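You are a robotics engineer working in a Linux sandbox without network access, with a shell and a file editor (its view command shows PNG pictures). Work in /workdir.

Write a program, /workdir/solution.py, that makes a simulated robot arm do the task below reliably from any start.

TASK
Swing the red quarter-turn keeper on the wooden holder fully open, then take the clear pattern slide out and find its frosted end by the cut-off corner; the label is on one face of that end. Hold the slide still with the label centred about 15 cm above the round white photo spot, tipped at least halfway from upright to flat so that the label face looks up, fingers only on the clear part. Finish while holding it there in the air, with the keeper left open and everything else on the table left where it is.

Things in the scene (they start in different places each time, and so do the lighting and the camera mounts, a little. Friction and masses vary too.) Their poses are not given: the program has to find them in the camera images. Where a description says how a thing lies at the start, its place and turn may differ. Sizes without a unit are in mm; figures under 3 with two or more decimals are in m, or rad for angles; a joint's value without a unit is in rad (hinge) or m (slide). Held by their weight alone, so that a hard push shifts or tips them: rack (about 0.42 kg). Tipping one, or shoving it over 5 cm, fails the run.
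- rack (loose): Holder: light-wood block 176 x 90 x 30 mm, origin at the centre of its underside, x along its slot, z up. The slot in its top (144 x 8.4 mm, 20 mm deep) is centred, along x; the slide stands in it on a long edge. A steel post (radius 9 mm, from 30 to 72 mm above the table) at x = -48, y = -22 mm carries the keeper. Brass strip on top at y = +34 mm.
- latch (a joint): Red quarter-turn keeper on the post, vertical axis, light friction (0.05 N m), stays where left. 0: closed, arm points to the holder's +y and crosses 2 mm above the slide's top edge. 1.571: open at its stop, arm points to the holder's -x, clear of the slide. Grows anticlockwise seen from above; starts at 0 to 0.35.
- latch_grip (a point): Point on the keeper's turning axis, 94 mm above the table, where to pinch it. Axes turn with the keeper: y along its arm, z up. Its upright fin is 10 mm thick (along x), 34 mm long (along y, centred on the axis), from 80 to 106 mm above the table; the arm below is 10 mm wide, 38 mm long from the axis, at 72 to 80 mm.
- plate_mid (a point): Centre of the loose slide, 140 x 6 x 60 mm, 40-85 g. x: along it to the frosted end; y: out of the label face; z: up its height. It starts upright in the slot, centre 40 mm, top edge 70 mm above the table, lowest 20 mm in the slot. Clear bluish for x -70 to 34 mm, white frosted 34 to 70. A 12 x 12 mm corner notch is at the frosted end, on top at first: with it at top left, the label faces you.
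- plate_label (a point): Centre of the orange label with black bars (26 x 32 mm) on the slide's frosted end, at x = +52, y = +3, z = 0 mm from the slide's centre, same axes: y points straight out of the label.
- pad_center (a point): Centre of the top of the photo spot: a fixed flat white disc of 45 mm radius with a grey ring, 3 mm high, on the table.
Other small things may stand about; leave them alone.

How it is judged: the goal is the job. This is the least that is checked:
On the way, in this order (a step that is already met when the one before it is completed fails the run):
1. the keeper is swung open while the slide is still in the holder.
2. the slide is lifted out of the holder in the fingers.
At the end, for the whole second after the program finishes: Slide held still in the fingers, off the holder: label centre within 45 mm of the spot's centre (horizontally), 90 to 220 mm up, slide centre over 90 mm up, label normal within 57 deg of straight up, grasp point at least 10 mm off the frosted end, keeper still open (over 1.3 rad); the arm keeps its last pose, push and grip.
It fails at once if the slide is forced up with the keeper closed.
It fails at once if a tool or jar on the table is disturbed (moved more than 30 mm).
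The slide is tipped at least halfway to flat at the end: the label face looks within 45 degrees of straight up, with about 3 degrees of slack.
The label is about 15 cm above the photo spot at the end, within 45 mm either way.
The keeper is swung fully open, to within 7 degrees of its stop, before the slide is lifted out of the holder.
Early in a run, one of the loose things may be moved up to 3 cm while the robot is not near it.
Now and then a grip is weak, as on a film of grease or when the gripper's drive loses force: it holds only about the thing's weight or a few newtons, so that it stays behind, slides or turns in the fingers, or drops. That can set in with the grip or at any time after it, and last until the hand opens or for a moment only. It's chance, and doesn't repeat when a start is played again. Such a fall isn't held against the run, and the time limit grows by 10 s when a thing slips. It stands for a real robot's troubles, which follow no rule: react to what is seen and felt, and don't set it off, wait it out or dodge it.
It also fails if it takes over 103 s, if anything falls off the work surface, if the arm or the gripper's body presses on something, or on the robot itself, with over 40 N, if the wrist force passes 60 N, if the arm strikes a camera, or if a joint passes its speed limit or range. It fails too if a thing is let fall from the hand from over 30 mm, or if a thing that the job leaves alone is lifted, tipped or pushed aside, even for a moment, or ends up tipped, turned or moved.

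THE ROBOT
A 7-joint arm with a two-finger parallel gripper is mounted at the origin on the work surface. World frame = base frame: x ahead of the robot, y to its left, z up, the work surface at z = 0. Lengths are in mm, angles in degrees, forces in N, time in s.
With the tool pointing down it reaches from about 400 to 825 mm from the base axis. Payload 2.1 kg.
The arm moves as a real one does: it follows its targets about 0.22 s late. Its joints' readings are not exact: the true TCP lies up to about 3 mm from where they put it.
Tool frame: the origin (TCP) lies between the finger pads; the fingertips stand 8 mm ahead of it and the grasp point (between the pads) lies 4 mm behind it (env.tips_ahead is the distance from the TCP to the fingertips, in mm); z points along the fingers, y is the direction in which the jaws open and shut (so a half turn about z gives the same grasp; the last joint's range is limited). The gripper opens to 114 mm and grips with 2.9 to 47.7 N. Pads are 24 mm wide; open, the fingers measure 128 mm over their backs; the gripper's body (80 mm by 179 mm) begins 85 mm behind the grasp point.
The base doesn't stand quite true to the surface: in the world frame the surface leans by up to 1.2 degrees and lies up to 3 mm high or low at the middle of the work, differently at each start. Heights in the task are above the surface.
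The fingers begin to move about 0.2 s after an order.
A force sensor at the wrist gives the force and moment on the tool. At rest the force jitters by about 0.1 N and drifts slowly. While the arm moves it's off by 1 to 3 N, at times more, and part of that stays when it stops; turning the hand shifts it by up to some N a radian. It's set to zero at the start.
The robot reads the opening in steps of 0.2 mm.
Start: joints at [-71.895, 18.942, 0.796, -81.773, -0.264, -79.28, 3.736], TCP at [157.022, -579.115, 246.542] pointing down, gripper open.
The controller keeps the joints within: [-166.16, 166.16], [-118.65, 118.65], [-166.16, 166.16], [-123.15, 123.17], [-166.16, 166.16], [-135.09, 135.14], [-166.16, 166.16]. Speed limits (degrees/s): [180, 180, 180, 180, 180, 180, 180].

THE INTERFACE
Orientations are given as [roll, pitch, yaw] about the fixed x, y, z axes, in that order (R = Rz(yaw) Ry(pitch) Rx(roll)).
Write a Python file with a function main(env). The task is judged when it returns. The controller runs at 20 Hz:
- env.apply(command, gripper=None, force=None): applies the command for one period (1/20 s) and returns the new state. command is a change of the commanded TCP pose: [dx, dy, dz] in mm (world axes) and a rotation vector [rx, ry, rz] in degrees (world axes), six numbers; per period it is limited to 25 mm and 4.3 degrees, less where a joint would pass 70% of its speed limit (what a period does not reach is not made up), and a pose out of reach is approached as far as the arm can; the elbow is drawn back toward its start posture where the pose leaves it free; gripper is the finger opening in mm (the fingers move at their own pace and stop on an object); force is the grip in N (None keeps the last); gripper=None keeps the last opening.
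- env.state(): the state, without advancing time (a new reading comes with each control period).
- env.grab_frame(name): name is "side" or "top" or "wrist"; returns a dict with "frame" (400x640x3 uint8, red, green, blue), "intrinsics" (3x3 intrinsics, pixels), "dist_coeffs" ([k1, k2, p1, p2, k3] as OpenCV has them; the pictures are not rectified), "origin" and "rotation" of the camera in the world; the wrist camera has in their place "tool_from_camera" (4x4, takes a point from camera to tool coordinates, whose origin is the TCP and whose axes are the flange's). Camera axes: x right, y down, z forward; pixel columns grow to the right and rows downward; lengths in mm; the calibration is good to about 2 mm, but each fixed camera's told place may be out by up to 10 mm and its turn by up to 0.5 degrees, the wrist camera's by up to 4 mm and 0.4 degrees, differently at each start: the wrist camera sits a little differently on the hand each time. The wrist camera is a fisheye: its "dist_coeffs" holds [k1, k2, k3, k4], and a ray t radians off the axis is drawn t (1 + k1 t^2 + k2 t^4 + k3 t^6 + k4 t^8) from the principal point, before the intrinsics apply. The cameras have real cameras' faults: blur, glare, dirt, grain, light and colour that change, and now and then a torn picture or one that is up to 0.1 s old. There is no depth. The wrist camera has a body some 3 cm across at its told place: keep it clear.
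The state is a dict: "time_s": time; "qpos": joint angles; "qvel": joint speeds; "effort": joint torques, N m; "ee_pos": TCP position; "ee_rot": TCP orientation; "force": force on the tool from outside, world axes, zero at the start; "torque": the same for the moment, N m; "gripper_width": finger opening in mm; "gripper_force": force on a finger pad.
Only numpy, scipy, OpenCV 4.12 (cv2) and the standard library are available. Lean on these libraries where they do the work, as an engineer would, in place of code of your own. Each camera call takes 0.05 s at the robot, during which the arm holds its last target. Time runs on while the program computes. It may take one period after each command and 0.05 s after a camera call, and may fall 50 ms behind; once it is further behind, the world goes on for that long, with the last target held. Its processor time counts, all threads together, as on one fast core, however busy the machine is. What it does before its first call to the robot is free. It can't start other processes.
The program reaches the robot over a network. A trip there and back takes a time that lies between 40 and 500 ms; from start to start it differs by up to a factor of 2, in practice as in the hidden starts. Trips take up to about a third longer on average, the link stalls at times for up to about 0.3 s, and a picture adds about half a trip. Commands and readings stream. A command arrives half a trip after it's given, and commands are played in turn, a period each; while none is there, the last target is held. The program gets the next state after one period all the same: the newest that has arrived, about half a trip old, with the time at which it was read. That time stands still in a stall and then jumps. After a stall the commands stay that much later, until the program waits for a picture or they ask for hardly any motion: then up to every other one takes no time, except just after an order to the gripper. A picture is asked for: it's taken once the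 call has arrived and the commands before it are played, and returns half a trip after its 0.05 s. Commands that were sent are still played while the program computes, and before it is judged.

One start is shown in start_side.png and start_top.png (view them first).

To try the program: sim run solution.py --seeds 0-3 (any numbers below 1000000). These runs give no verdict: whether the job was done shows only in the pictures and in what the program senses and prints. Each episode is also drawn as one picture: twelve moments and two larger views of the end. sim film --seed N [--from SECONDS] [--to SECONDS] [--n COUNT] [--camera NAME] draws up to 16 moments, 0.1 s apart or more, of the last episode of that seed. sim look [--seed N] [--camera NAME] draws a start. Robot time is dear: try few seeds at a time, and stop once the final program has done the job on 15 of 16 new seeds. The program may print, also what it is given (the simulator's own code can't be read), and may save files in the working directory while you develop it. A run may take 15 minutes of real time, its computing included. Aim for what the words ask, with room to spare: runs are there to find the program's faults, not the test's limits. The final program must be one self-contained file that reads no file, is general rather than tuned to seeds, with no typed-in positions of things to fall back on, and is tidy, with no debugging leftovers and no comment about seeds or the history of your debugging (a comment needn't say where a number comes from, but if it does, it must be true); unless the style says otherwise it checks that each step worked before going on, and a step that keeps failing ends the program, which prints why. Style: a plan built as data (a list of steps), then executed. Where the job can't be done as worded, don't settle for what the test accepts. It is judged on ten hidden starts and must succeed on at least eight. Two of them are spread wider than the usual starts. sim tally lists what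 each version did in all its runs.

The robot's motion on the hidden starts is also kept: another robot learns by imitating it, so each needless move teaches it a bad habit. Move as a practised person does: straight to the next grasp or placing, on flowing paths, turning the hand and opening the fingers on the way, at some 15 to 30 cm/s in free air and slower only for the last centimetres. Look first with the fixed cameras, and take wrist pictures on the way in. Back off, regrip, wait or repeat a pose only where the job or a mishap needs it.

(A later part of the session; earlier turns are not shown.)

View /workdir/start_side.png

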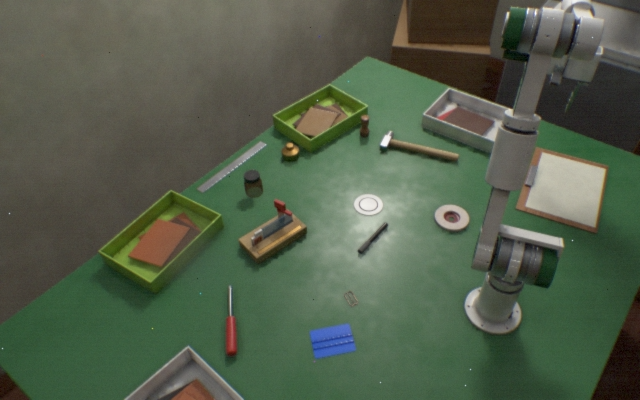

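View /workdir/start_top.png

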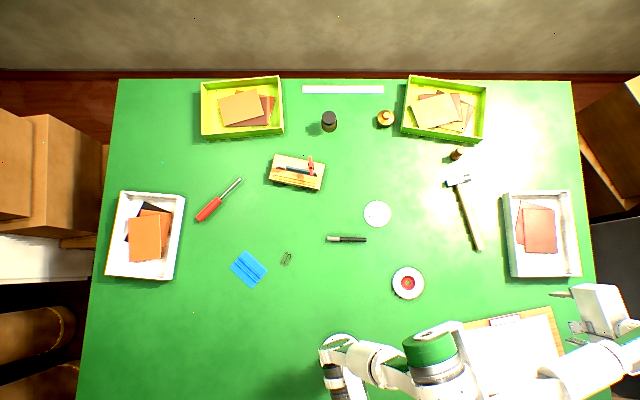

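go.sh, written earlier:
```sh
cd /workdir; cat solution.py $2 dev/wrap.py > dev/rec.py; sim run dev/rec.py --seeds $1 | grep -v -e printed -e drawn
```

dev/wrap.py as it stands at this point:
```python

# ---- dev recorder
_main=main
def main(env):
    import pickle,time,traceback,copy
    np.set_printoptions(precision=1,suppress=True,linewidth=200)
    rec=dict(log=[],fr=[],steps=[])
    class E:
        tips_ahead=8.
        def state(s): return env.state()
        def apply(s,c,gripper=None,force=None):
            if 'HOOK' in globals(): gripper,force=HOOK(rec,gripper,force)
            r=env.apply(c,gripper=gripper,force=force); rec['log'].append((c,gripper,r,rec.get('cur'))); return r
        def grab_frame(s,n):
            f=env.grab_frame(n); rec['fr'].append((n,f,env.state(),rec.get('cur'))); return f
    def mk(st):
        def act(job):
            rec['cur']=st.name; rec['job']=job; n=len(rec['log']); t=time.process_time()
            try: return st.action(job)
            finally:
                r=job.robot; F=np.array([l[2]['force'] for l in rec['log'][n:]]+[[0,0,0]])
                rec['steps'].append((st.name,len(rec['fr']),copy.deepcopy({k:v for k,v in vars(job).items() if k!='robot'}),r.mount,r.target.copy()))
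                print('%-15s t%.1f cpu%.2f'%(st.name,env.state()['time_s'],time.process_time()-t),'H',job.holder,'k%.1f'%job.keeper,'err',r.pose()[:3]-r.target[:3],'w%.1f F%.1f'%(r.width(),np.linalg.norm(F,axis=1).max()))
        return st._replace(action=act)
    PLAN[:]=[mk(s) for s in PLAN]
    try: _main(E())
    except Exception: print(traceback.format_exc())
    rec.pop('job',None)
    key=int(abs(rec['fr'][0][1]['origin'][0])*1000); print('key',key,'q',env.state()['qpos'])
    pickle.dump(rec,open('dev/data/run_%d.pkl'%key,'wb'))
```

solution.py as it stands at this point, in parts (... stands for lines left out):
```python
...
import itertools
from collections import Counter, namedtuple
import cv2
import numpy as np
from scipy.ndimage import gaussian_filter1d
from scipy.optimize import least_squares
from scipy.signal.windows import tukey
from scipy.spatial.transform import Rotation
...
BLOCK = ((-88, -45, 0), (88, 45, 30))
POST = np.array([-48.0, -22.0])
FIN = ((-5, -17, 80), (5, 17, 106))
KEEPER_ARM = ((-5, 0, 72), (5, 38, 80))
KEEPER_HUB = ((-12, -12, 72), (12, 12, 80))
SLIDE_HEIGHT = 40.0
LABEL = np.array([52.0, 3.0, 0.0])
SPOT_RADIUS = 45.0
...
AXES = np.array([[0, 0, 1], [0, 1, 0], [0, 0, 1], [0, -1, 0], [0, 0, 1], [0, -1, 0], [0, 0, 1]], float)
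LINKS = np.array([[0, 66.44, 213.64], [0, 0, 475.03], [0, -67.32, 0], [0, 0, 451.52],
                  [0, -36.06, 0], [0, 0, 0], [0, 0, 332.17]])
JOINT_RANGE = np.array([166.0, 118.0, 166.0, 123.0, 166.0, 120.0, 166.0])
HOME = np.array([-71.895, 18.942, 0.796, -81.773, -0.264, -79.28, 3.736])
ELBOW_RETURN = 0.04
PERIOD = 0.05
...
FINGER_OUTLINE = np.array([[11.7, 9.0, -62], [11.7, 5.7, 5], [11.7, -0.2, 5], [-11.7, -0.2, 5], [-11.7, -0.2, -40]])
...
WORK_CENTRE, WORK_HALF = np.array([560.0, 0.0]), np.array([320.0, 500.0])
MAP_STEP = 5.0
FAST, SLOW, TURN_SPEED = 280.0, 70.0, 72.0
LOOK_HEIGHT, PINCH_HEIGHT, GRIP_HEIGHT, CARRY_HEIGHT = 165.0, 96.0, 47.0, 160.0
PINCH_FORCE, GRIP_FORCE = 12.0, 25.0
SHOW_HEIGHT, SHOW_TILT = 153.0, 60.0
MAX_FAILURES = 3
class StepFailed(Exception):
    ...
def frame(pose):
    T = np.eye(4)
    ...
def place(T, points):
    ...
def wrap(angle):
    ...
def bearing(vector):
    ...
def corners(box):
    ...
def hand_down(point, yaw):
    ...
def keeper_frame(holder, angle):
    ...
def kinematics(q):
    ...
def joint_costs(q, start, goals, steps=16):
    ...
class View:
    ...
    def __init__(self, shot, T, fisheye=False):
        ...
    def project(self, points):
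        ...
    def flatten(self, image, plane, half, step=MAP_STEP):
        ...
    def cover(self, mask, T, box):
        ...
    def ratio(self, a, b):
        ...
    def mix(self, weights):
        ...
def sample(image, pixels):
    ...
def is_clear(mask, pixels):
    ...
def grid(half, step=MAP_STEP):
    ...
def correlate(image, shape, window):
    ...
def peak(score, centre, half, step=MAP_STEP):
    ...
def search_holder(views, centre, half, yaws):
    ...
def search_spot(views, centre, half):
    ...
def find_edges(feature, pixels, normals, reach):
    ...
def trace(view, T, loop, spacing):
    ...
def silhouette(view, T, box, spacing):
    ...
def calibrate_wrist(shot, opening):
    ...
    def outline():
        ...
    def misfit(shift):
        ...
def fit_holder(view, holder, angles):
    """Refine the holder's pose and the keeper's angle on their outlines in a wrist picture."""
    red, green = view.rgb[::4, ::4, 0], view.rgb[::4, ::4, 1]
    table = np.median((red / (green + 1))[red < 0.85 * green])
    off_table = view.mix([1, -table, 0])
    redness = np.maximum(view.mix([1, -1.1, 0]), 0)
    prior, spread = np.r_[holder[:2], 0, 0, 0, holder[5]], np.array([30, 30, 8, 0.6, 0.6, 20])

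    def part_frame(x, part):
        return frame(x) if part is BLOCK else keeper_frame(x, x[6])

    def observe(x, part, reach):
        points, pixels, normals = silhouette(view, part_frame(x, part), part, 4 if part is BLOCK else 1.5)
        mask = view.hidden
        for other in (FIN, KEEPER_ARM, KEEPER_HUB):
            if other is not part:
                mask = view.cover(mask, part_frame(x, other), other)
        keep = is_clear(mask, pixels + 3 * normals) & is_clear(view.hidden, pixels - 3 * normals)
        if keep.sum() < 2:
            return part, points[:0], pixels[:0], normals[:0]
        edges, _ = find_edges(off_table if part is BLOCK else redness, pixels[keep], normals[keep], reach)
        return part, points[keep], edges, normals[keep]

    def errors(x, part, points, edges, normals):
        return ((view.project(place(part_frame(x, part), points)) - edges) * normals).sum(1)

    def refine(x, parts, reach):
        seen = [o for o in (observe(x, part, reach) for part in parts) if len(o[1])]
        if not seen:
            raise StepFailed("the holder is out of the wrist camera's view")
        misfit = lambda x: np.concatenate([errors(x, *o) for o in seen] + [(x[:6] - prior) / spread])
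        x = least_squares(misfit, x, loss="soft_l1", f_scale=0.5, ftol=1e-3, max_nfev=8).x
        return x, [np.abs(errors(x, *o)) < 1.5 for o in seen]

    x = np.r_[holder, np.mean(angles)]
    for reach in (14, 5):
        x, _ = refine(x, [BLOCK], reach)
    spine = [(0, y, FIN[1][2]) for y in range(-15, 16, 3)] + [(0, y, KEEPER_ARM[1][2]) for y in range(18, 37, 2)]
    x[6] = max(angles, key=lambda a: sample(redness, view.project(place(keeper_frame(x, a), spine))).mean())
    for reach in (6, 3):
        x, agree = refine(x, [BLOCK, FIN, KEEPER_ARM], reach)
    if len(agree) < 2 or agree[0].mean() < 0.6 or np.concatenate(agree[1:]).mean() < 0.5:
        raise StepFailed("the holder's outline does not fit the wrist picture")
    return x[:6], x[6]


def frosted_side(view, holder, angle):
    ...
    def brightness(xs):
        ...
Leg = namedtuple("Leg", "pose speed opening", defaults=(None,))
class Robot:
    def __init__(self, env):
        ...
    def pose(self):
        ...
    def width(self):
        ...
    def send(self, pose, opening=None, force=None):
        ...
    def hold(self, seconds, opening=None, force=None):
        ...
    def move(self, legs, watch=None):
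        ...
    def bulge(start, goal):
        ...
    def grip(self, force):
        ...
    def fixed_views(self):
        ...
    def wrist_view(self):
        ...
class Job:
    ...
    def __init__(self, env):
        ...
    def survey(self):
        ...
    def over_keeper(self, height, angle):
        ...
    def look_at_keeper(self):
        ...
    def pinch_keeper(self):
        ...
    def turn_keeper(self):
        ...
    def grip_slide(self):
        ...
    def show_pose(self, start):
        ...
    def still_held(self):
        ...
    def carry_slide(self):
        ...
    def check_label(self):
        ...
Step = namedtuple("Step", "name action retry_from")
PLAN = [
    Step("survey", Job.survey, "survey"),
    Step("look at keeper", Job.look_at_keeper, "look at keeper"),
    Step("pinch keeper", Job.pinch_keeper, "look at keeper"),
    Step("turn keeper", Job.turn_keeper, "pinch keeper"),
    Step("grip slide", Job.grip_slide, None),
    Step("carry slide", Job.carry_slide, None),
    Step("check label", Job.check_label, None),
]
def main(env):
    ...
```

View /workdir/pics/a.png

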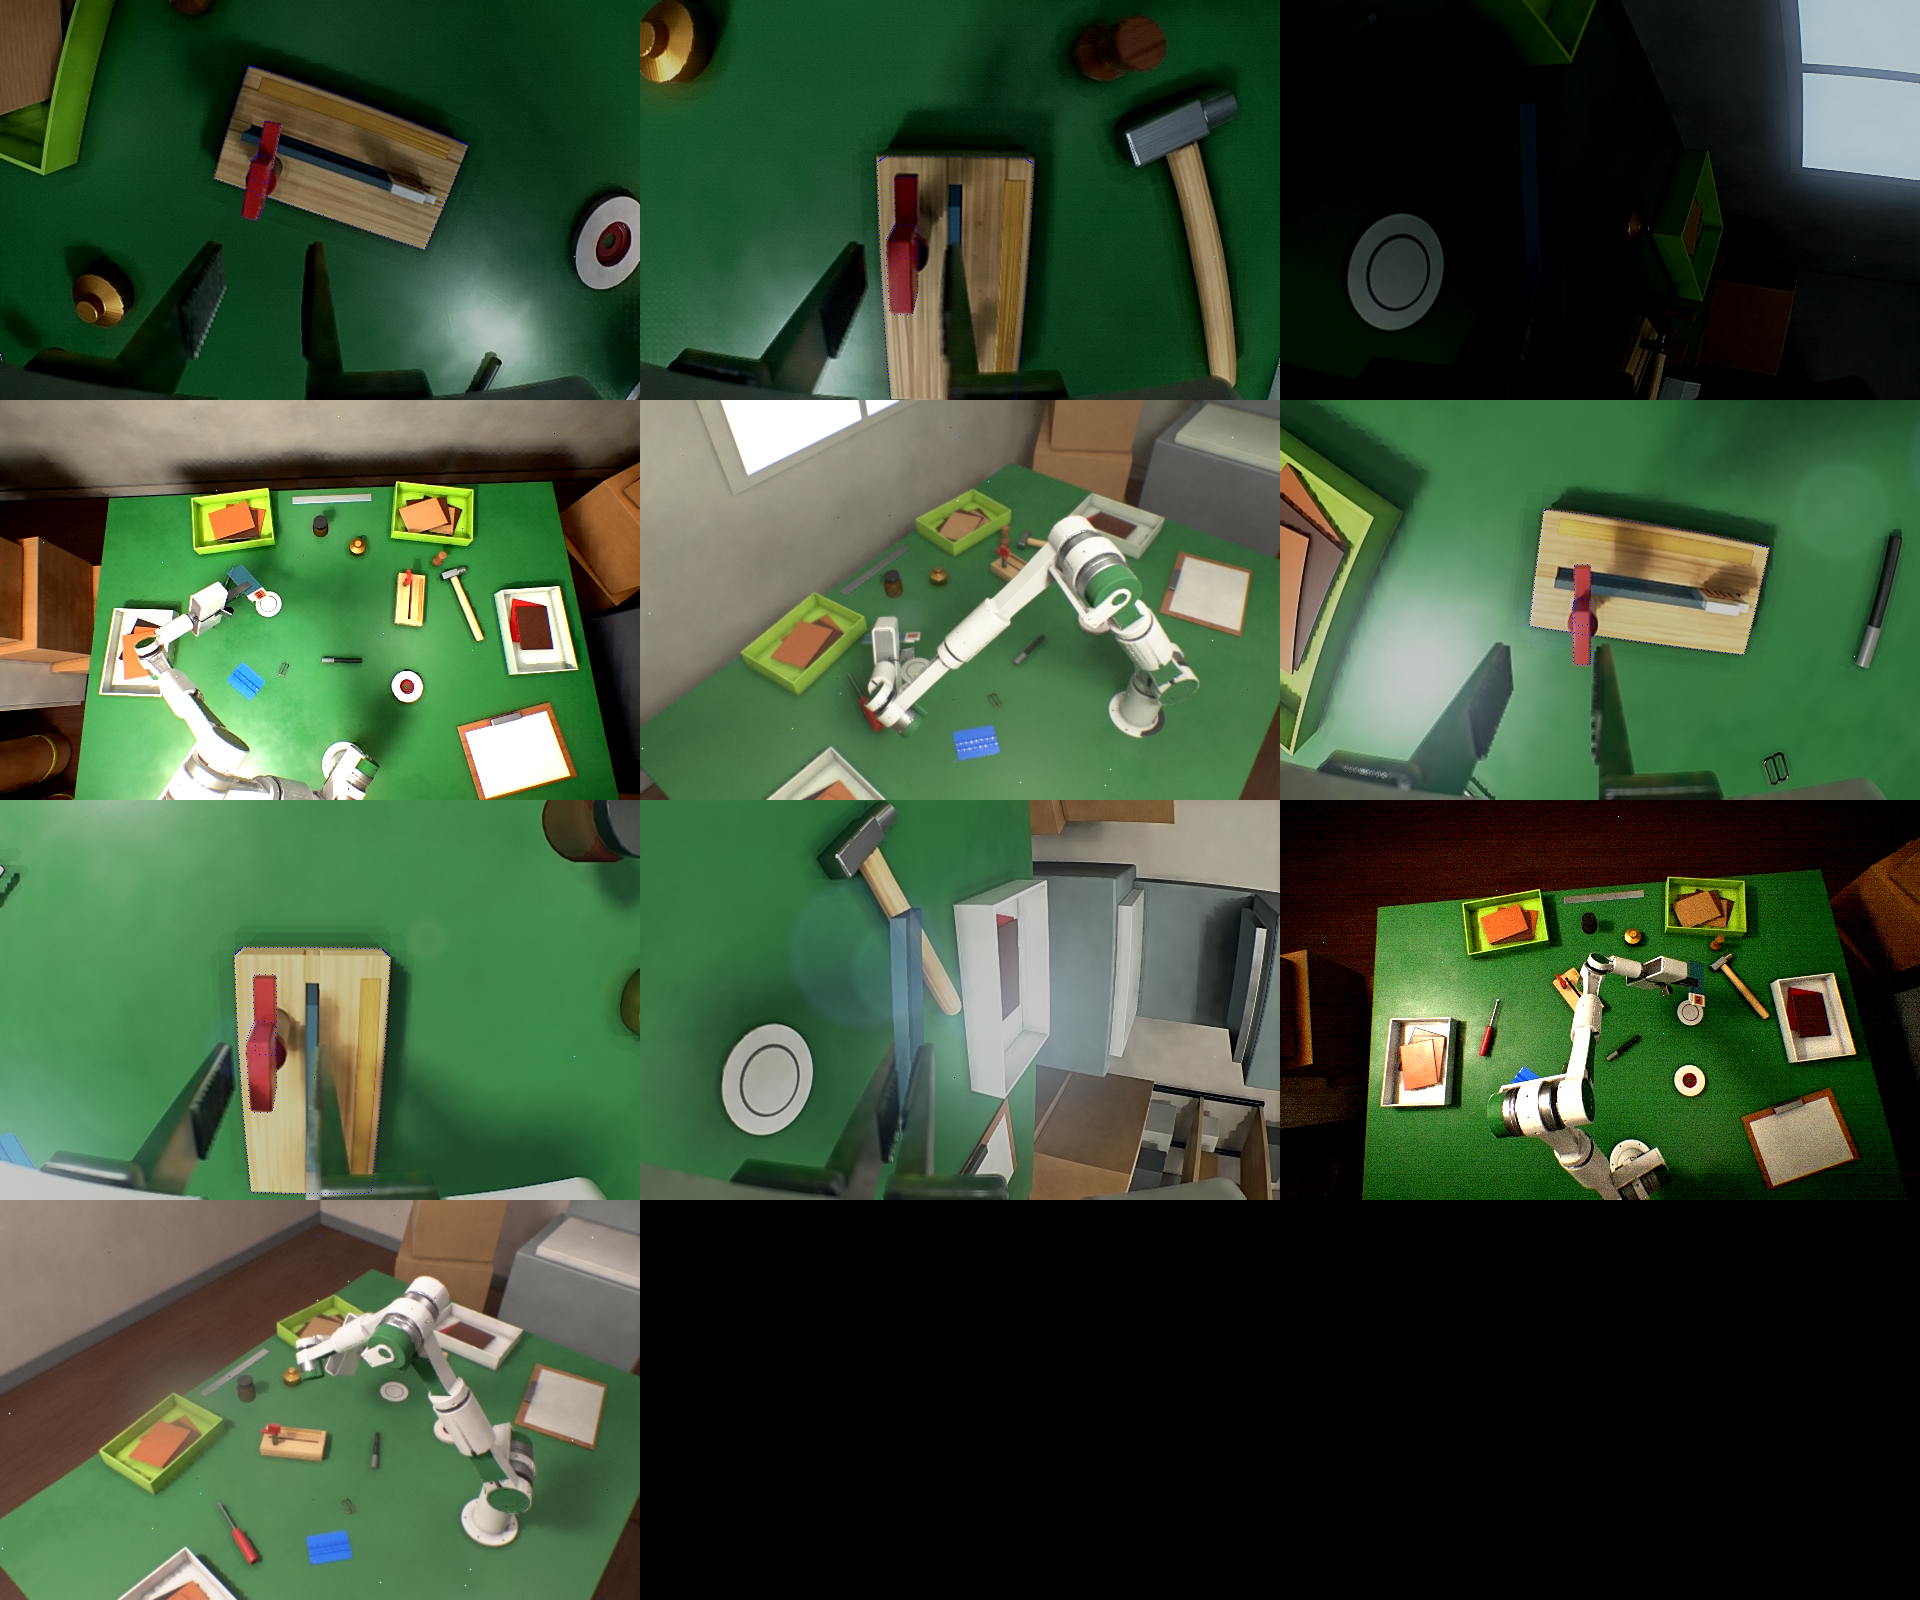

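```bash
cd /workdir; cat > dev/osc.py <<'E'
import sys,pickle; sys.path.insert(0,'.')
from solution import *
np.set_printoptions(precision=2,suppress=True,linewidth=220)
for key in sys.argv[1:]:
  rec=pickle.load(open(f'dev/data/run_{key}.pkl','rb'))
  ev=[(s['time_s'],'',s) for c,g,s,cur in rec['log']]+[(s['time_s'],n,s) for n,f,s,cur in rec['fr'][3:]]
  ev.sort(key=lambda e:e[0])
  for i,e in enumerate(ev):
    if e[1]=='wrist':
        for t,n,s in ev[i-4:i+7]: print('%.2f %5s'%(t,n),s['ee_pos'],s['qpos'],s['qvel'][:3])
        print()
E
python3 dev/osc.py 253250 262801
```

```text
4.84       [589.44 154.48 167.6 ] [  1.76  20.3   21.47 -90.68  -7.65 -70.49  75.01] [15.65 11.18 -0.34]
4.90       [592.47 162.25 166.93] [  2.6   20.9   21.34 -89.94  -7.83 -70.64  75.39] [12.72  9.07 -3.6 ]
4.94       [594.29 165.95 166.51] [  3.09  21.24  21.16 -89.5   -7.89 -70.73  75.57] [10.85  7.42 -5.1 ]
5.00       [596.32 169.2  166.03] [  3.66  21.61  20.82 -89.02  -7.92 -70.82  75.72] [ 8.73  5.27 -6.35]
5.35 wrist [601.31 168.07 165.02] [  5.54  22.36  18.28 -87.91  -7.39 -70.94  75.39] [ 3.52  0.65 -3.68]
5.48       [600.72 171.31 164.99] [  6.    22.42  18.03 -87.82  -7.24 -70.94  75.27] [ 3.6   0.24 -0.87]
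5.53       [600.27 173.11 164.99] [  6.14  22.42  18.04 -87.81  -7.21 -70.94  75.25] [0.82 0.06 2.75]
5.57       [600.1  174.3  165.02] [  6.17  22.43  18.11 -87.8   -7.19 -70.93  75.24] [0.94 0.12 1.84]
5.63       [599.88 175.62 165.06] [  6.21  22.43  18.19 -87.78  -7.18 -70.94  75.23] [0.38 0.08 0.6 ]
5.68       [599.87 175.81 165.07] [  6.23  22.44  18.2  -87.78  -7.17 -70.93  75.23] [ 0.22  0.04 -0.65]
5.72       [599.9  175.44 165.02] [  6.24  22.44  18.13 -87.78  -7.16 -70.94  75.21] [ 0.76  0.13 -2.37]

9.03       [588.97 166.59  97.27] [  6.55  24.5   16.79 -94.12  -7.63 -62.69  -6.17] [ 3.73 -0.07 -5.12]
9.08       [589.01 166.39  97.28] [  6.74  24.5   16.52 -94.1   -7.53 -62.65  -6.54] [ 3.91  0.03 -5.63]
9.13       [589.02 166.37  97.28] [  6.95  24.5   16.24 -94.08  -7.4  -62.6   -6.74] [ 4.29  0.07 -5.61]
9.18       [588.58 165.65  96.51] [  7.16  24.55  15.94 -94.11  -7.35 -62.56  -7.45] [ 3.35  1.04 -6.32]
9.54 wrist [588.75 162.79  97.12] [  8.53  24.54  13.85 -93.94  -6.54 -62.38  -8.04] [ 3.59 -0.05 -2.31]
9.59       [588.61 164.15  97.36] [  8.66  24.54  13.81 -93.9   -6.47 -62.39  -8.09] [1.89 0.11 0.36]
9.64       [588.49 165.76  97.49] [  8.74  24.55  13.86 -93.86  -6.43 -62.38  -8.12] [1.27 0.16 1.55]
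9.69       [588.27 167.52  97.52] [  8.79  24.56  13.97 -93.84  -6.4  -62.39  -8.14] [0.81 0.19 2.5 ]
9.74       [588.17 168.49  97.54] [  8.86  24.56  13.97 -93.82  -6.35 -62.37  -8.17] [ 0.53  0.14 -0.91]
9.79       [588.41 167.73  97.56] [  8.87  24.57  13.89 -93.81  -6.37 -62.37  -8.18] [ 0.04  0.1  -1.95]
9.84       [588.53 166.82  97.52] [  8.88  24.57  13.78 -93.81  -6.36 -62.37  -8.2 ] [ 0.6  -0.02 -2.49]

14.13       [ 527.   -211.64  156.38] [  23.28   30.21  -19.03 -105.15  -48.12  -68.33   39.02] [ -5.16  22.64 -10.65]
14.18       [ 526.16 -220.2   156.18] [  23.01   31.26  -19.51 -104.84  -48.75  -68.74   39.85] [-5.59 19.12 -8.6 ]
14.24       [ 525.09 -228.68  156.14] [  22.68   32.23  -19.94 -104.53  -49.34  -69.14   40.53] [-5.8  14.49 -6.33]
14.29       [ 524.09 -234.57  156.48] [  22.45   32.86  -20.25 -104.34  -49.74  -69.43   40.91] [-2.82 10.6  -5.25]
14.63 wrist [ 523.86 -242.45  156.36] [  22.24   34.15  -20.69 -103.96  -50.55  -70.02   41.57] [ 1.11  0.75 -0.13]
14.97   top [ 523.43 -243.71  156.24] [  22.14   34.25  -20.7  -103.94  -50.62  -70.07   41.57] [-0.37  0.08  0.01]
15.32  side [ 523.17 -244.26  156.21] [  22.08   34.26  -20.71 -103.94  -50.63  -70.07   41.57] [-0.03 -0.01 -0.02]

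3.81       [ 530.54 -242.37  171.72] [-29.6   18.23  11.09 -92.47  -3.73 -69.96  62.06] [20.19 10.97  2.57]
3.83       [ 535.08 -238.41  170.89] [-29.09  18.49  11.15 -92.22  -3.8  -69.88  62.61] [19.97 10.41  2.11]
3.90       [ 546.27 -229.11  169.04] [-27.98  19.12  11.31 -91.61  -3.9  -69.61  63.85] [14.12  8.6   1.08]
3.96       [ 551.94 -224.13  167.86] [-27.27  19.56  11.31 -91.15  -4.02 -69.65  64.56] [10.12  6.94 -0.15]
4.41 wrist [ 562.01 -218.92  165.13] [-25.36  20.72  10.01 -89.9   -3.8  -69.76  65.46] [ 0.85  0.53 -1.69]
4.58       [ 560.62 -219.66  165.02] [-25.31  20.77   9.82 -89.84  -3.74 -69.97  65.4 ] [ 0.62  0.14 -1.15]
4.62       [ 560.26 -219.54  165.  ] [-25.28  20.77   9.78 -89.84  -3.73 -70.04  65.39] [ 0.7   0.02 -0.51]
4.68       [ 561.01 -219.3   165.  ] [-25.25  20.77   9.78 -89.83  -3.72 -69.94  65.39] [0.57 0.03 0.39]
4.72       [ 561.4  -218.88  165.  ] [-25.22  20.78   9.81 -89.83  -3.72 -69.91  65.38] [0.54 0.04 0.8 ]
4.78       [ 562.   -218.2   164.98] [-25.17  20.78   9.83 -89.83  -3.7  -69.86  65.37] [ 1.03  0.02 -0.09]
4.83       [ 562.29 -217.89  164.99] [-25.14  20.78   9.83 -89.82  -3.7  -69.83  65.38] [ 0.52  0.   -0.04]

8.28       [ 577.85 -239.01   92.1 ] [-29.73  26.31  14.51 -92.01  -7.32 -62.66  -3.92] [ 2.32  0.02 -3.42]
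8.33       [ 577.94 -239.01   92.08] [-29.6   26.31  14.32 -92.    -7.21 -62.6   -4.32] [ 2.98 -0.04 -3.9 ]
8.38       [ 577.97 -238.97   92.08] [-29.46  26.31  14.15 -92.    -7.14 -62.56  -4.55] [ 3.47 -0.02 -4.42]
8.43       [ 577.97 -238.88   92.1 ] [-29.25  26.31  13.88 -91.98  -7.02 -62.52  -4.83] [ 3.58  0.06 -4.7 ]
8.88 wrist [ 576.74 -236.87   90.92] [-27.93  26.45  12.22 -91.84  -6.12 -62.52  -6.25] [ 1.66  0.15 -1.82]
8.99       [ 577.4  -236.75   91.37] [-27.8   26.47  12.08 -91.76  -6.05 -62.52  -6.31] [ 0.66  0.06 -0.7 ]
9.03       [ 577.55 -236.74   91.47] [-27.78  26.47  12.06 -91.74  -6.03 -62.52  -6.32] [ 0.46  0.08 -0.42]
9.09       [ 577.7  -236.74   91.58] [-27.76  26.47  12.04 -91.72  -6.02 -62.52  -6.33] [ 0.25  0.06 -0.26]
9.15       [ 577.86 -236.75   91.64] [-27.75  26.47  12.03 -91.71  -6.01 -62.51  -6.34] [ 0.16  0.04 -0.15]
9.20       [ 577.98 -236.75   91.68] [-27.74  26.47  12.02 -91.7   -6.01 -62.5   -6.34] [ 0.14  0.03 -0.06]
9.25       [ 578.06 -236.77   91.72] [-27.74  26.48  12.02 -91.69  -6.01 -62.49  -6.34] [ 0.06  0.02 -0.06]

14.34       [556.29 248.66 152.66] [  46.06   30.1     7.96 -101.91  -58.19  -79.18   43.99] [23.53 16.84 -5.  ]
14.39       [556.51 258.13 152.31] [  47.18   30.9     7.69 -101.44  -58.97  -79.64   44.37] [21.08 14.78 -5.66]
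14.44       [556.62 266.09 152.01] [  48.17   31.58    7.39 -101.02  -59.59  -79.99   44.66] [18.23 12.21 -6.36]
14.50       [556.75 273.06 151.92] [  49.13   32.21    6.99 -100.62  -60.14  -80.3    44.88] [14.66  9.48 -7.32]
14.93 wrist [559.6  279.26 152.4 ] [ 52.31  33.82   3.65 -99.54 -60.44 -80.22  44.8 ] [ 3.17  1.   -4.16]
15.33   top [559.59 279.48 151.98] [ 52.69  33.94   3.17 -99.45 -60.27 -80.05  44.68] [ 0.12  0.06 -0.09]
15.75  side [559.5  279.67 151.94] [ 52.72  33.95   3.16 -99.44 -60.27 -80.05  44.68] [ 0.02  0.01 -0.  ]
```

```bash
cd /workdir; python3 - <<'E'
s=open('solution.py').read()
s=s.replace("""    prior, spread = np.r_[holder[:2], 0, 0, 0, holder[5]], np.array([30, 30, 8, 0.6, 0.6, 20])
""","""    spread = np.array([30, 30, 4, 0.5, 0.5, 20])
""")
s=s.replace("""        misfit = lambda x: np.concatenate([errors(x, *o) for o in seen] + [(x[:6] - prior) / spread])
        x = least_squares(misfit, x, loss="soft_l1", f_scale=0.5, ftol=1e-3, max_nfev=8).x
""","""
        def misfit(x):
            e = np.concatenate([errors(x, *o) for o in seen])
            return np.r_[0.3 * e / (1 + 2 * e * e) ** 0.3, (x[:6] - holder) / spread]

        x = least_squares(misfit, x, ftol=1e-3, max_nfev=10).x
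""")
open('solution.py','w').write(s)
s=open('dev/wrap.py').read()
s=s.replace("    rec.pop('job',None)","    if rec['cur']!='check label' and rec['job'].in_hand is not None and 'show label' not in [p.name for p in PLAN]:\n        for n in('top','side','wrist'): E().grab_frame(n)\n    rec.pop('job',None)")
open('dev/wrap.py','w').write(s)
E
cat > dev/refit.py <<'E'
import sys,pickle,glob,time; sys.path.insert(0,'.')
from solution import *
np.set_printoptions(precision=1,suppress=True,linewidth=220)
def wv(f,s,mount):
    class E:
        def state(_): return s
        def apply(_,*a,**k): return s
        def grab_frame(_,n): return f
    r=Robot(E());r.mount=mount;return r.wrist_view()
if __name__=='__main__':
  for fn in sorted(glob.glob('dev/data/run_*')):
    rec=pickle.load(open(fn,'rb'));H=rec['steps'][0][2]['holder'];mount=rec['steps'][0][3]
    W=[x for x in rec['fr'] if x[0]=='wrist' and 'keeper' in x[3]]
    try:
        v=wv(*W[0][1:3],mount);sc,g=search_holder([v],H[:2],np.array([170.,170]),H[5]+np.arange(-25,26,5))
        h,k=fit_holder(v,g,range(-4,96,4));sd=frosted_side(v,h,k)
        h2,k2=fit_holder(wv(*W[1][1:3],mount),h,range(-4,96,4))
        print(fn[13:19],'%.2f'%sc,h,'%.1f %.2f'%(k,sd),h2-h,'%.1f'%k2)
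    except Exception as e: print(fn,repr(e))
E
python3 dev/refit.py; bash dev/go.sh 4-11
```

```text
253250 1.23 [558.5 123.8   0.3  -0.2   0.1 211. ] 8.1 0.66 [ 0.3  0.8  1.9 -0.2  0.2  0.6] 89.9
262801 1.26 [ 525.5 -251.    -1.5    0.    -0.5  170.6] 7.3 1.47 [-3.8  0.1  0.2  0.1 -0.   0.8] 89.9
seed 4: ran (14.15 s, 0.23 s of it while the program computed)
  peaks (forces smoothed over 0.04 s; joint_speed as a share of its limit): {'wrist_N': 9.29, 'joint_speed': 0.37}
    survey          t1.2 cpu0.22 H [ 515. -225.    0.    0.    0.  195.] k10.0 err [ 1.2 -0.4 -2.7] w113.6 F0.0
    look at keeper  t4.6 cpu0.22 H [ 522.4 -232.5    2.2   -0.    -0.5  192.9] k9.4 err [-1.  -2.2  0. ] w40.1 F1.8
    pinch keeper    t6.2 cpu0.04 H [ 522.4 -232.5    2.2   -0.    -0.5  192.9] k9.4 err [ 0.4 -0.9  0.2] w10.0 F2.5
    turn keeper     t8.7 cpu0.14 H [ 517.5 -233.1    3.2    0.3   -0.6  194.2] k89.4 err [-2.7  0.1 -1. ] w51.3 F9.8
    grip slide      t10.6 cpu0.05 H [ 517.5 -233.1    3.2    0.3   -0.6  194.2] k89.4 err [-0.1 -0.5  0.3] w5.8 F4.0
    carry slide     t11.5 cpu0.04 H [ 517.5 -233.1    3.2    0.3   -0.6  194.2] k89.4 err [ -0.9  -4.1 -74.2] w1.8 F4.4
    Stopped: 'carry slide' keeps failing: the slide slipped out of the fingers.
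    key 258847 q [-22.1  17.3   2.8 -95.1  -1.3 -67.4 -33.1]
seed 5: ran (17.18 s, 0.21 s of it while the program computed)
  peaks (forces smoothed over 0.04 s; joint_speed as a share of its limit): {'wrist_N': 10.83, 'joint_speed': 0.46}
    survey          t1.5 cpu0.26 H [ 410. -240.    0.    0.    0.  285.] k10.0 err [ 3.4  2.6 -2.2] w113.6 F0.0
    look at keeper  t4.4 cpu0.21 H [ 417.6 -239.7   -6.3   -0.1    0.2  289.5] k6.2 err [-1.   0.4  0.1] w40.1 F2.3
    pinch keeper    t6.2 cpu0.05 H [ 417.6 -239.7   -6.3   -0.1    0.2  289.5] k6.2 err [ 1.  -0.7  0.3] w10.0 F6.7
    turn keeper     t8.8 cpu0.13 H [ 419.1 -243.8   -5.9    0.1    0.3  292.3] k86.9 err [-1.2  0.9 -0.9] w51.8 F11.4
    grip slide      t10.8 cpu0.05 H [ 419.1 -243.8   -5.9    0.1    0.3  292.3] k86.9 err [ 0.2 -0.2  0.5] w5.8 F2.9
    carry slide     t13.8 cpu0.10 H [ 419.1 -243.8   -5.9    0.1    0.3  292.3] k86.9 err [-20.7 -90.7   0.2] w5.8 F6.9
    check label     t15.7 cpu0.04 H [ 419.1 -243.8   -5.9    0.1    0.3  292.3] k86.9 err [ 0.2 -1.3 -0.1] w5.8 F3.1
    Done: the keeper is open and the label is held face up over the photo spot.
    key 255098 q [ -12.4   47.2   26.   -70.2   25.1 -107.2  -40.7]
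seed 6: ran (22.53 s, 0.26 s of it while the program computed)
  peaks (forces smoothed over 0.04 s; joint_speed as a share of its limit): {'wrist_N': 7.35, 'joint_speed': 0.58}
    survey          t1.5 cpu0.28 H [615. 265.   0.   0.   0. 300.] k10.0 err [ 0.3  1.5 -4.4] w113.6 F0.0
    look at keeper  t6.4 cpu0.26 H [612.  262.3   0.3  -0.2   0.2 301.5] k0.0 err [-0.1 -1.   0.1] w40.1 F3.1
    pinch keeper    t8.1 cpu0.04 H [612.  262.3   0.3  -0.2   0.2 301.5] k0.0 err [-0.3 -0.9 -0.2] w10.0 F3.4
    turn keeper     t10.8 cpu0.14 H [616.3 266.    2.9  -0.5   0.3 306.3] k85.7 err [-0.7  0.2 -0.6] w51.6 F8.0
    'turn keeper' failed: the keeper stands at 86 degrees, short of its stop. Going back to 'pinch keeper'.
    pinch keeper    t12.5 cpu0.05 H [616.3 266.    2.9  -0.5   0.3 306.3] k85.7 err [-0.1  0.7  0.4] w10.0 F5.4
    turn keeper     t14.0 cpu0.13 H [615.8 268.4   2.9  -0.6   0.4 307.3] k89.7 err [-1.1 -0.7 -0.8] w51.4 F6.0
    grip slide      t15.9 cpu0.05 H [615.8 268.4   2.9  -0.6   0.4 307.3] k89.7 err [-0.  -0.   0.5] w5.8 F2.9
    carry slide     t19.2 cpu0.11 H [615.8 268.4   2.9  -0.6   0.4 307.3] k89.7 err [11.9 73.5 -0.2] w5.8 F5.4
    check label     t21.1 cpu0.05 H [615.8 268.4   2.9  -0.6   0.4 307.3] k89.7 err [ 0.1  1.  -0.5] w5.8 F2.7
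    Done: the keeper is open and the label is held face up over the photo spot.
    key 297364 q [ 38.5  46.3 -31.7 -88.5 -31.6 -80.   36.7]
seed 7: ran (14.22 s, 0.19 s of it while the program computed)
  peaks (forces smoothed over 0.04 s; joint_speed as a share of its limit): {'wrist_N': 8.06, 'joint_speed': 0.36}
    survey          t1.4 cpu0.28 H [575. 295.   0.   0.   0. 240.] k10.0 err [ 2.4  2.2 -2. ] w113.6 F0.0
    look at keeper  t6.4 cpu0.28 H [573.8 288.5   3.   -0.    0.3 247.9] k4.4 err [ 0.1 -0.9  0.1] w40.1 F2.0
    pinch keeper    t8.1 cpu0.04 H [573.8 288.5   3.   -0.    0.3 247.9] k4.4 err [-1.3 -1.6 -0.2] w10.2 F3.6
    turn keeper     t10.8 cpu0.12 H [579.  283.    6.2   0.2   0.1 249.1] k90.5 err [-0.3  0.6 -1.1] w51.6 F8.1
    grip slide      t12.4 cpu0.04 H [579.  283.    6.2   0.2   0.1 249.1] k90.5 err [ 1.1 -1.5 15.6] w24.0 F2.1
    Stopped: 'grip slide' keeps failing: the fingers closed to 24.0 mm, not on the slide.
    key 227167 q [ 21.4  29.8  10.7 -89.7  -6.1 -60.9 -35.3]
seed 8: ran (17.57 s, 0.22 s of it while the program computed)
  peaks (forces smoothed over 0.04 s; joint_speed as a share of its limit): {'wrist_N': 6.8, 'joint_speed': 0.37}
    survey          t1.2 cpu0.29 H [630. 140.   0.   0.   0.  75.] k10.0 err [ 1.7  0.9 -4.6] w113.6 F0.0
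    look at keeper  t5.7 cpu0.28 H [630.5 146.9  -3.1   0.1   0.1  85.1] k2.6 err [ 0.  -2.4  0.1] w40.1 F3.3
    pinch keeper    t7.4 cpu0.05 H [630.5 146.9  -3.1   0.1   0.1  85.1] k2.6 err [-0.7 -0.  -0.2] w10.0 F3.7
    turn keeper     t10.0 cpu0.12 H [634.6 144.3  -1.3   0.2   0.1  85.1] k89.1 err [-1.5  0.5 -1. ] w51.4 F7.9
    grip slide      t12.0 cpu0.05 H [634.6 144.3  -1.3   0.2   0.1  85.1] k89.1 err [-1.2 -0.1 -0.5] w5.8 F4.4
    carry slide     t14.5 cpu0.09 H [634.6 144.3  -1.3   0.2   0.1  85.1] k89.1 err [ 48.2 101.1   3.5] w5.8 F4.7
    check label     t16.2 cpu0.04 H [634.6 144.3  -1.3   0.2   0.1  85.1] k89.1 err [1.9 2.7 0.9] w5.8 F4.2
    Done: the keeper is open and the label is held face up over the photo spot.
    key 285027 q [ -40.6   41.1    4.7  -79.5   39.1 -103.4  -47.6]
seed 9: ran (17.11 s, 0.29 s of it while the program computed)
  peaks (forces smoothed over 0.04 s; joint_speed as a share of its limit): {'wrist_N': 10.15, 'joint_speed': 0.36}
    survey          t1.1 cpu0.28 H [625.  75.   0.   0.   0. 105.] k10.0 err [ 0.4  1.7 -2. ] w113.6 F0.0
    look at keeper  t5.2 cpu0.25 H [625.1  58.4  -3.4  -0.    0.  107.9] k0.2 err [-0.4 -1.1  0.1] w40.1 F2.4
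    'look at keeper' failed: the slide's frosted end cannot be told from its clear end. Going back to 'look at keeper'.
    look at keeper  t6.2 cpu0.17 H [625.   59.1  -3.2  -0.1   0.1 107.5] k0.0 err [-1.  -0.3  0. ] w40.1 F1.4
    pinch keeper    t7.8 cpu0.04 H [625.   59.1  -3.2  -0.1   0.1 107.5] k0.0 err [0.6 1.3 0.2] w10.0 F5.0
    turn keeper     t10.5 cpu0.14 H [624.3  62.9  -1.9   0.1  -0.1 107.8] k89.1 err [-2.6 -1.8 -1.8] w51.1 F9.9
    grip slide      t12.3 cpu0.04 H [624.3  62.9  -1.9   0.1  -0.1 107.8] k89.1 err [-0.6  2.4  0.1] w5.8 F4.5
    carry slide     t14.3 cpu0.07 H [624.3  62.9  -1.9   0.1  -0.1 107.8] k89.1 err [-6.  65.9  1.7] w5.8 F5.1
    check label     t15.7 cpu0.04 H [624.3  62.9  -1.9   0.1  -0.1 107.8] k89.1 err [0.8 0.1 1. ] w5.8 F2.5
    Done: the keeper is open and the label is held face up over the photo spot.
    key 274055 q [   7.5   55.2   -3.1  -60.2  -43.  -104.8 -138.5]
seed 10: ran (15.91 s, 0.27 s of it while the program computed)
  peaks (forces smoothed over 0.04 s; joint_speed as a share of its limit): {'wrist_N': 8.42, 'joint_speed': 0.37}
    survey          t1.6 cpu0.30 H [ 435. -230.    0.    0.    0.  225.] k10.0 err [ 0.5  1.6 -2. ] w113.6 F0.0
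    look at keeper  t4.7 cpu0.28 H [ 438.6 -234.8   -1.4   -0.2   -0.2  227.9] k10.8 err [-0.4 -0.4 -0. ] w40.1 F2.5
    pinch keeper    t6.6 cpu0.05 H [ 438.6 -234.8   -1.4   -0.2   -0.2  227.9] k10.8 err [-0.8 -0.5 -0. ] w10.0 F4.7
    turn keeper     t9.4 cpu0.16 H [ 447.6 -238.1   -2.7   -0.7    0.   240.1] k78.7 err [-1.4  1.3 -0.8] w51.8 F8.9
    'turn keeper' failed: the keeper stands at 79 degrees, short of its stop. Going back to 'pinch keeper'.
    pinch keeper    t11.1 cpu0.04 H [ 447.6 -238.1   -2.7   -0.7    0.   240.1] k78.7 err [ 1.1 -0.5  0.5] w10.0 F4.8
    turn keeper     t12.7 cpu0.11 H [ 449.2 -236.3   -1.8   -1.1    0.1  240.6] k90.2 err [-1.8  0.7 -1. ] w51.8 F8.2
    grip slide      t14.2 cpu0.04 H [ 449.2 -236.3   -1.8   -1.1    0.1  240.6] k90.2 err [ 2.1 -0.1 14.6] w24.0 F1.6
    Stopped: 'grip slide' keeps failing: the fingers closed to 24.0 mm, not on the slide.
    key 298527 q [ -22.5   18.4   -1.5 -108.7    0.6  -52.7  -85. ]
seed 11: ran (15.9 s, 0.23 s of it while the program computed)
  peaks (forces smoothed over 0.04 s; joint_speed as a share of its limit): {'wrist_N': 9.82, 'joint_speed': 0.36}
    survey          t1.0 cpu0.27 H [585. -85.   0.   0.   0. 195.] k10.0 err [ 3.8  1.5 -4.6] w113.6 F0.0
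    look at keeper  t4.7 cpu0.24 H [582.1 -93.   -2.2   0.   -0.2 192.2] k13.5 err [-1.1 -4.1  0.1] w40.1 F2.2
    pinch keeper    t6.3 cpu0.04 H [582.1 -93.   -2.2   0.   -0.2 192.2] k13.5 err [0.2 0.2 0.1] w10.0 F3.0
    turn keeper     t8.8 cpu0.15 H [577.  -92.6  -1.1   0.4  -0.4 193.1] k89.3 err [-1.8 -3.  -1.1] w50.4 F10.1
    grip slide      t10.6 cpu0.05 H [577.  -92.6  -1.1   0.4  -0.4 193.1] k89.3 err [-0.1 -0.4  0.2] w5.8 F3.3
    carry slide     t13.2 cpu0.10 H [577.  -92.6  -1.1   0.4  -0.4 193.1] k89.3 err [  7.2 -55.8   2. ] w5.8 F4.5
    check label     t14.5 cpu0.04 H [577.  -92.6  -1.1   0.4  -0.4 193.1] k89.3 err [ 0.4 -1.2  0.9] w5.8 F3.0
    Done: the keeper is open and the label is held face up over the photo spot.
    key 239957 q [ 55.5  35.3   0.3 -96.9 -53.5 -85.   46.8]
8 run
```

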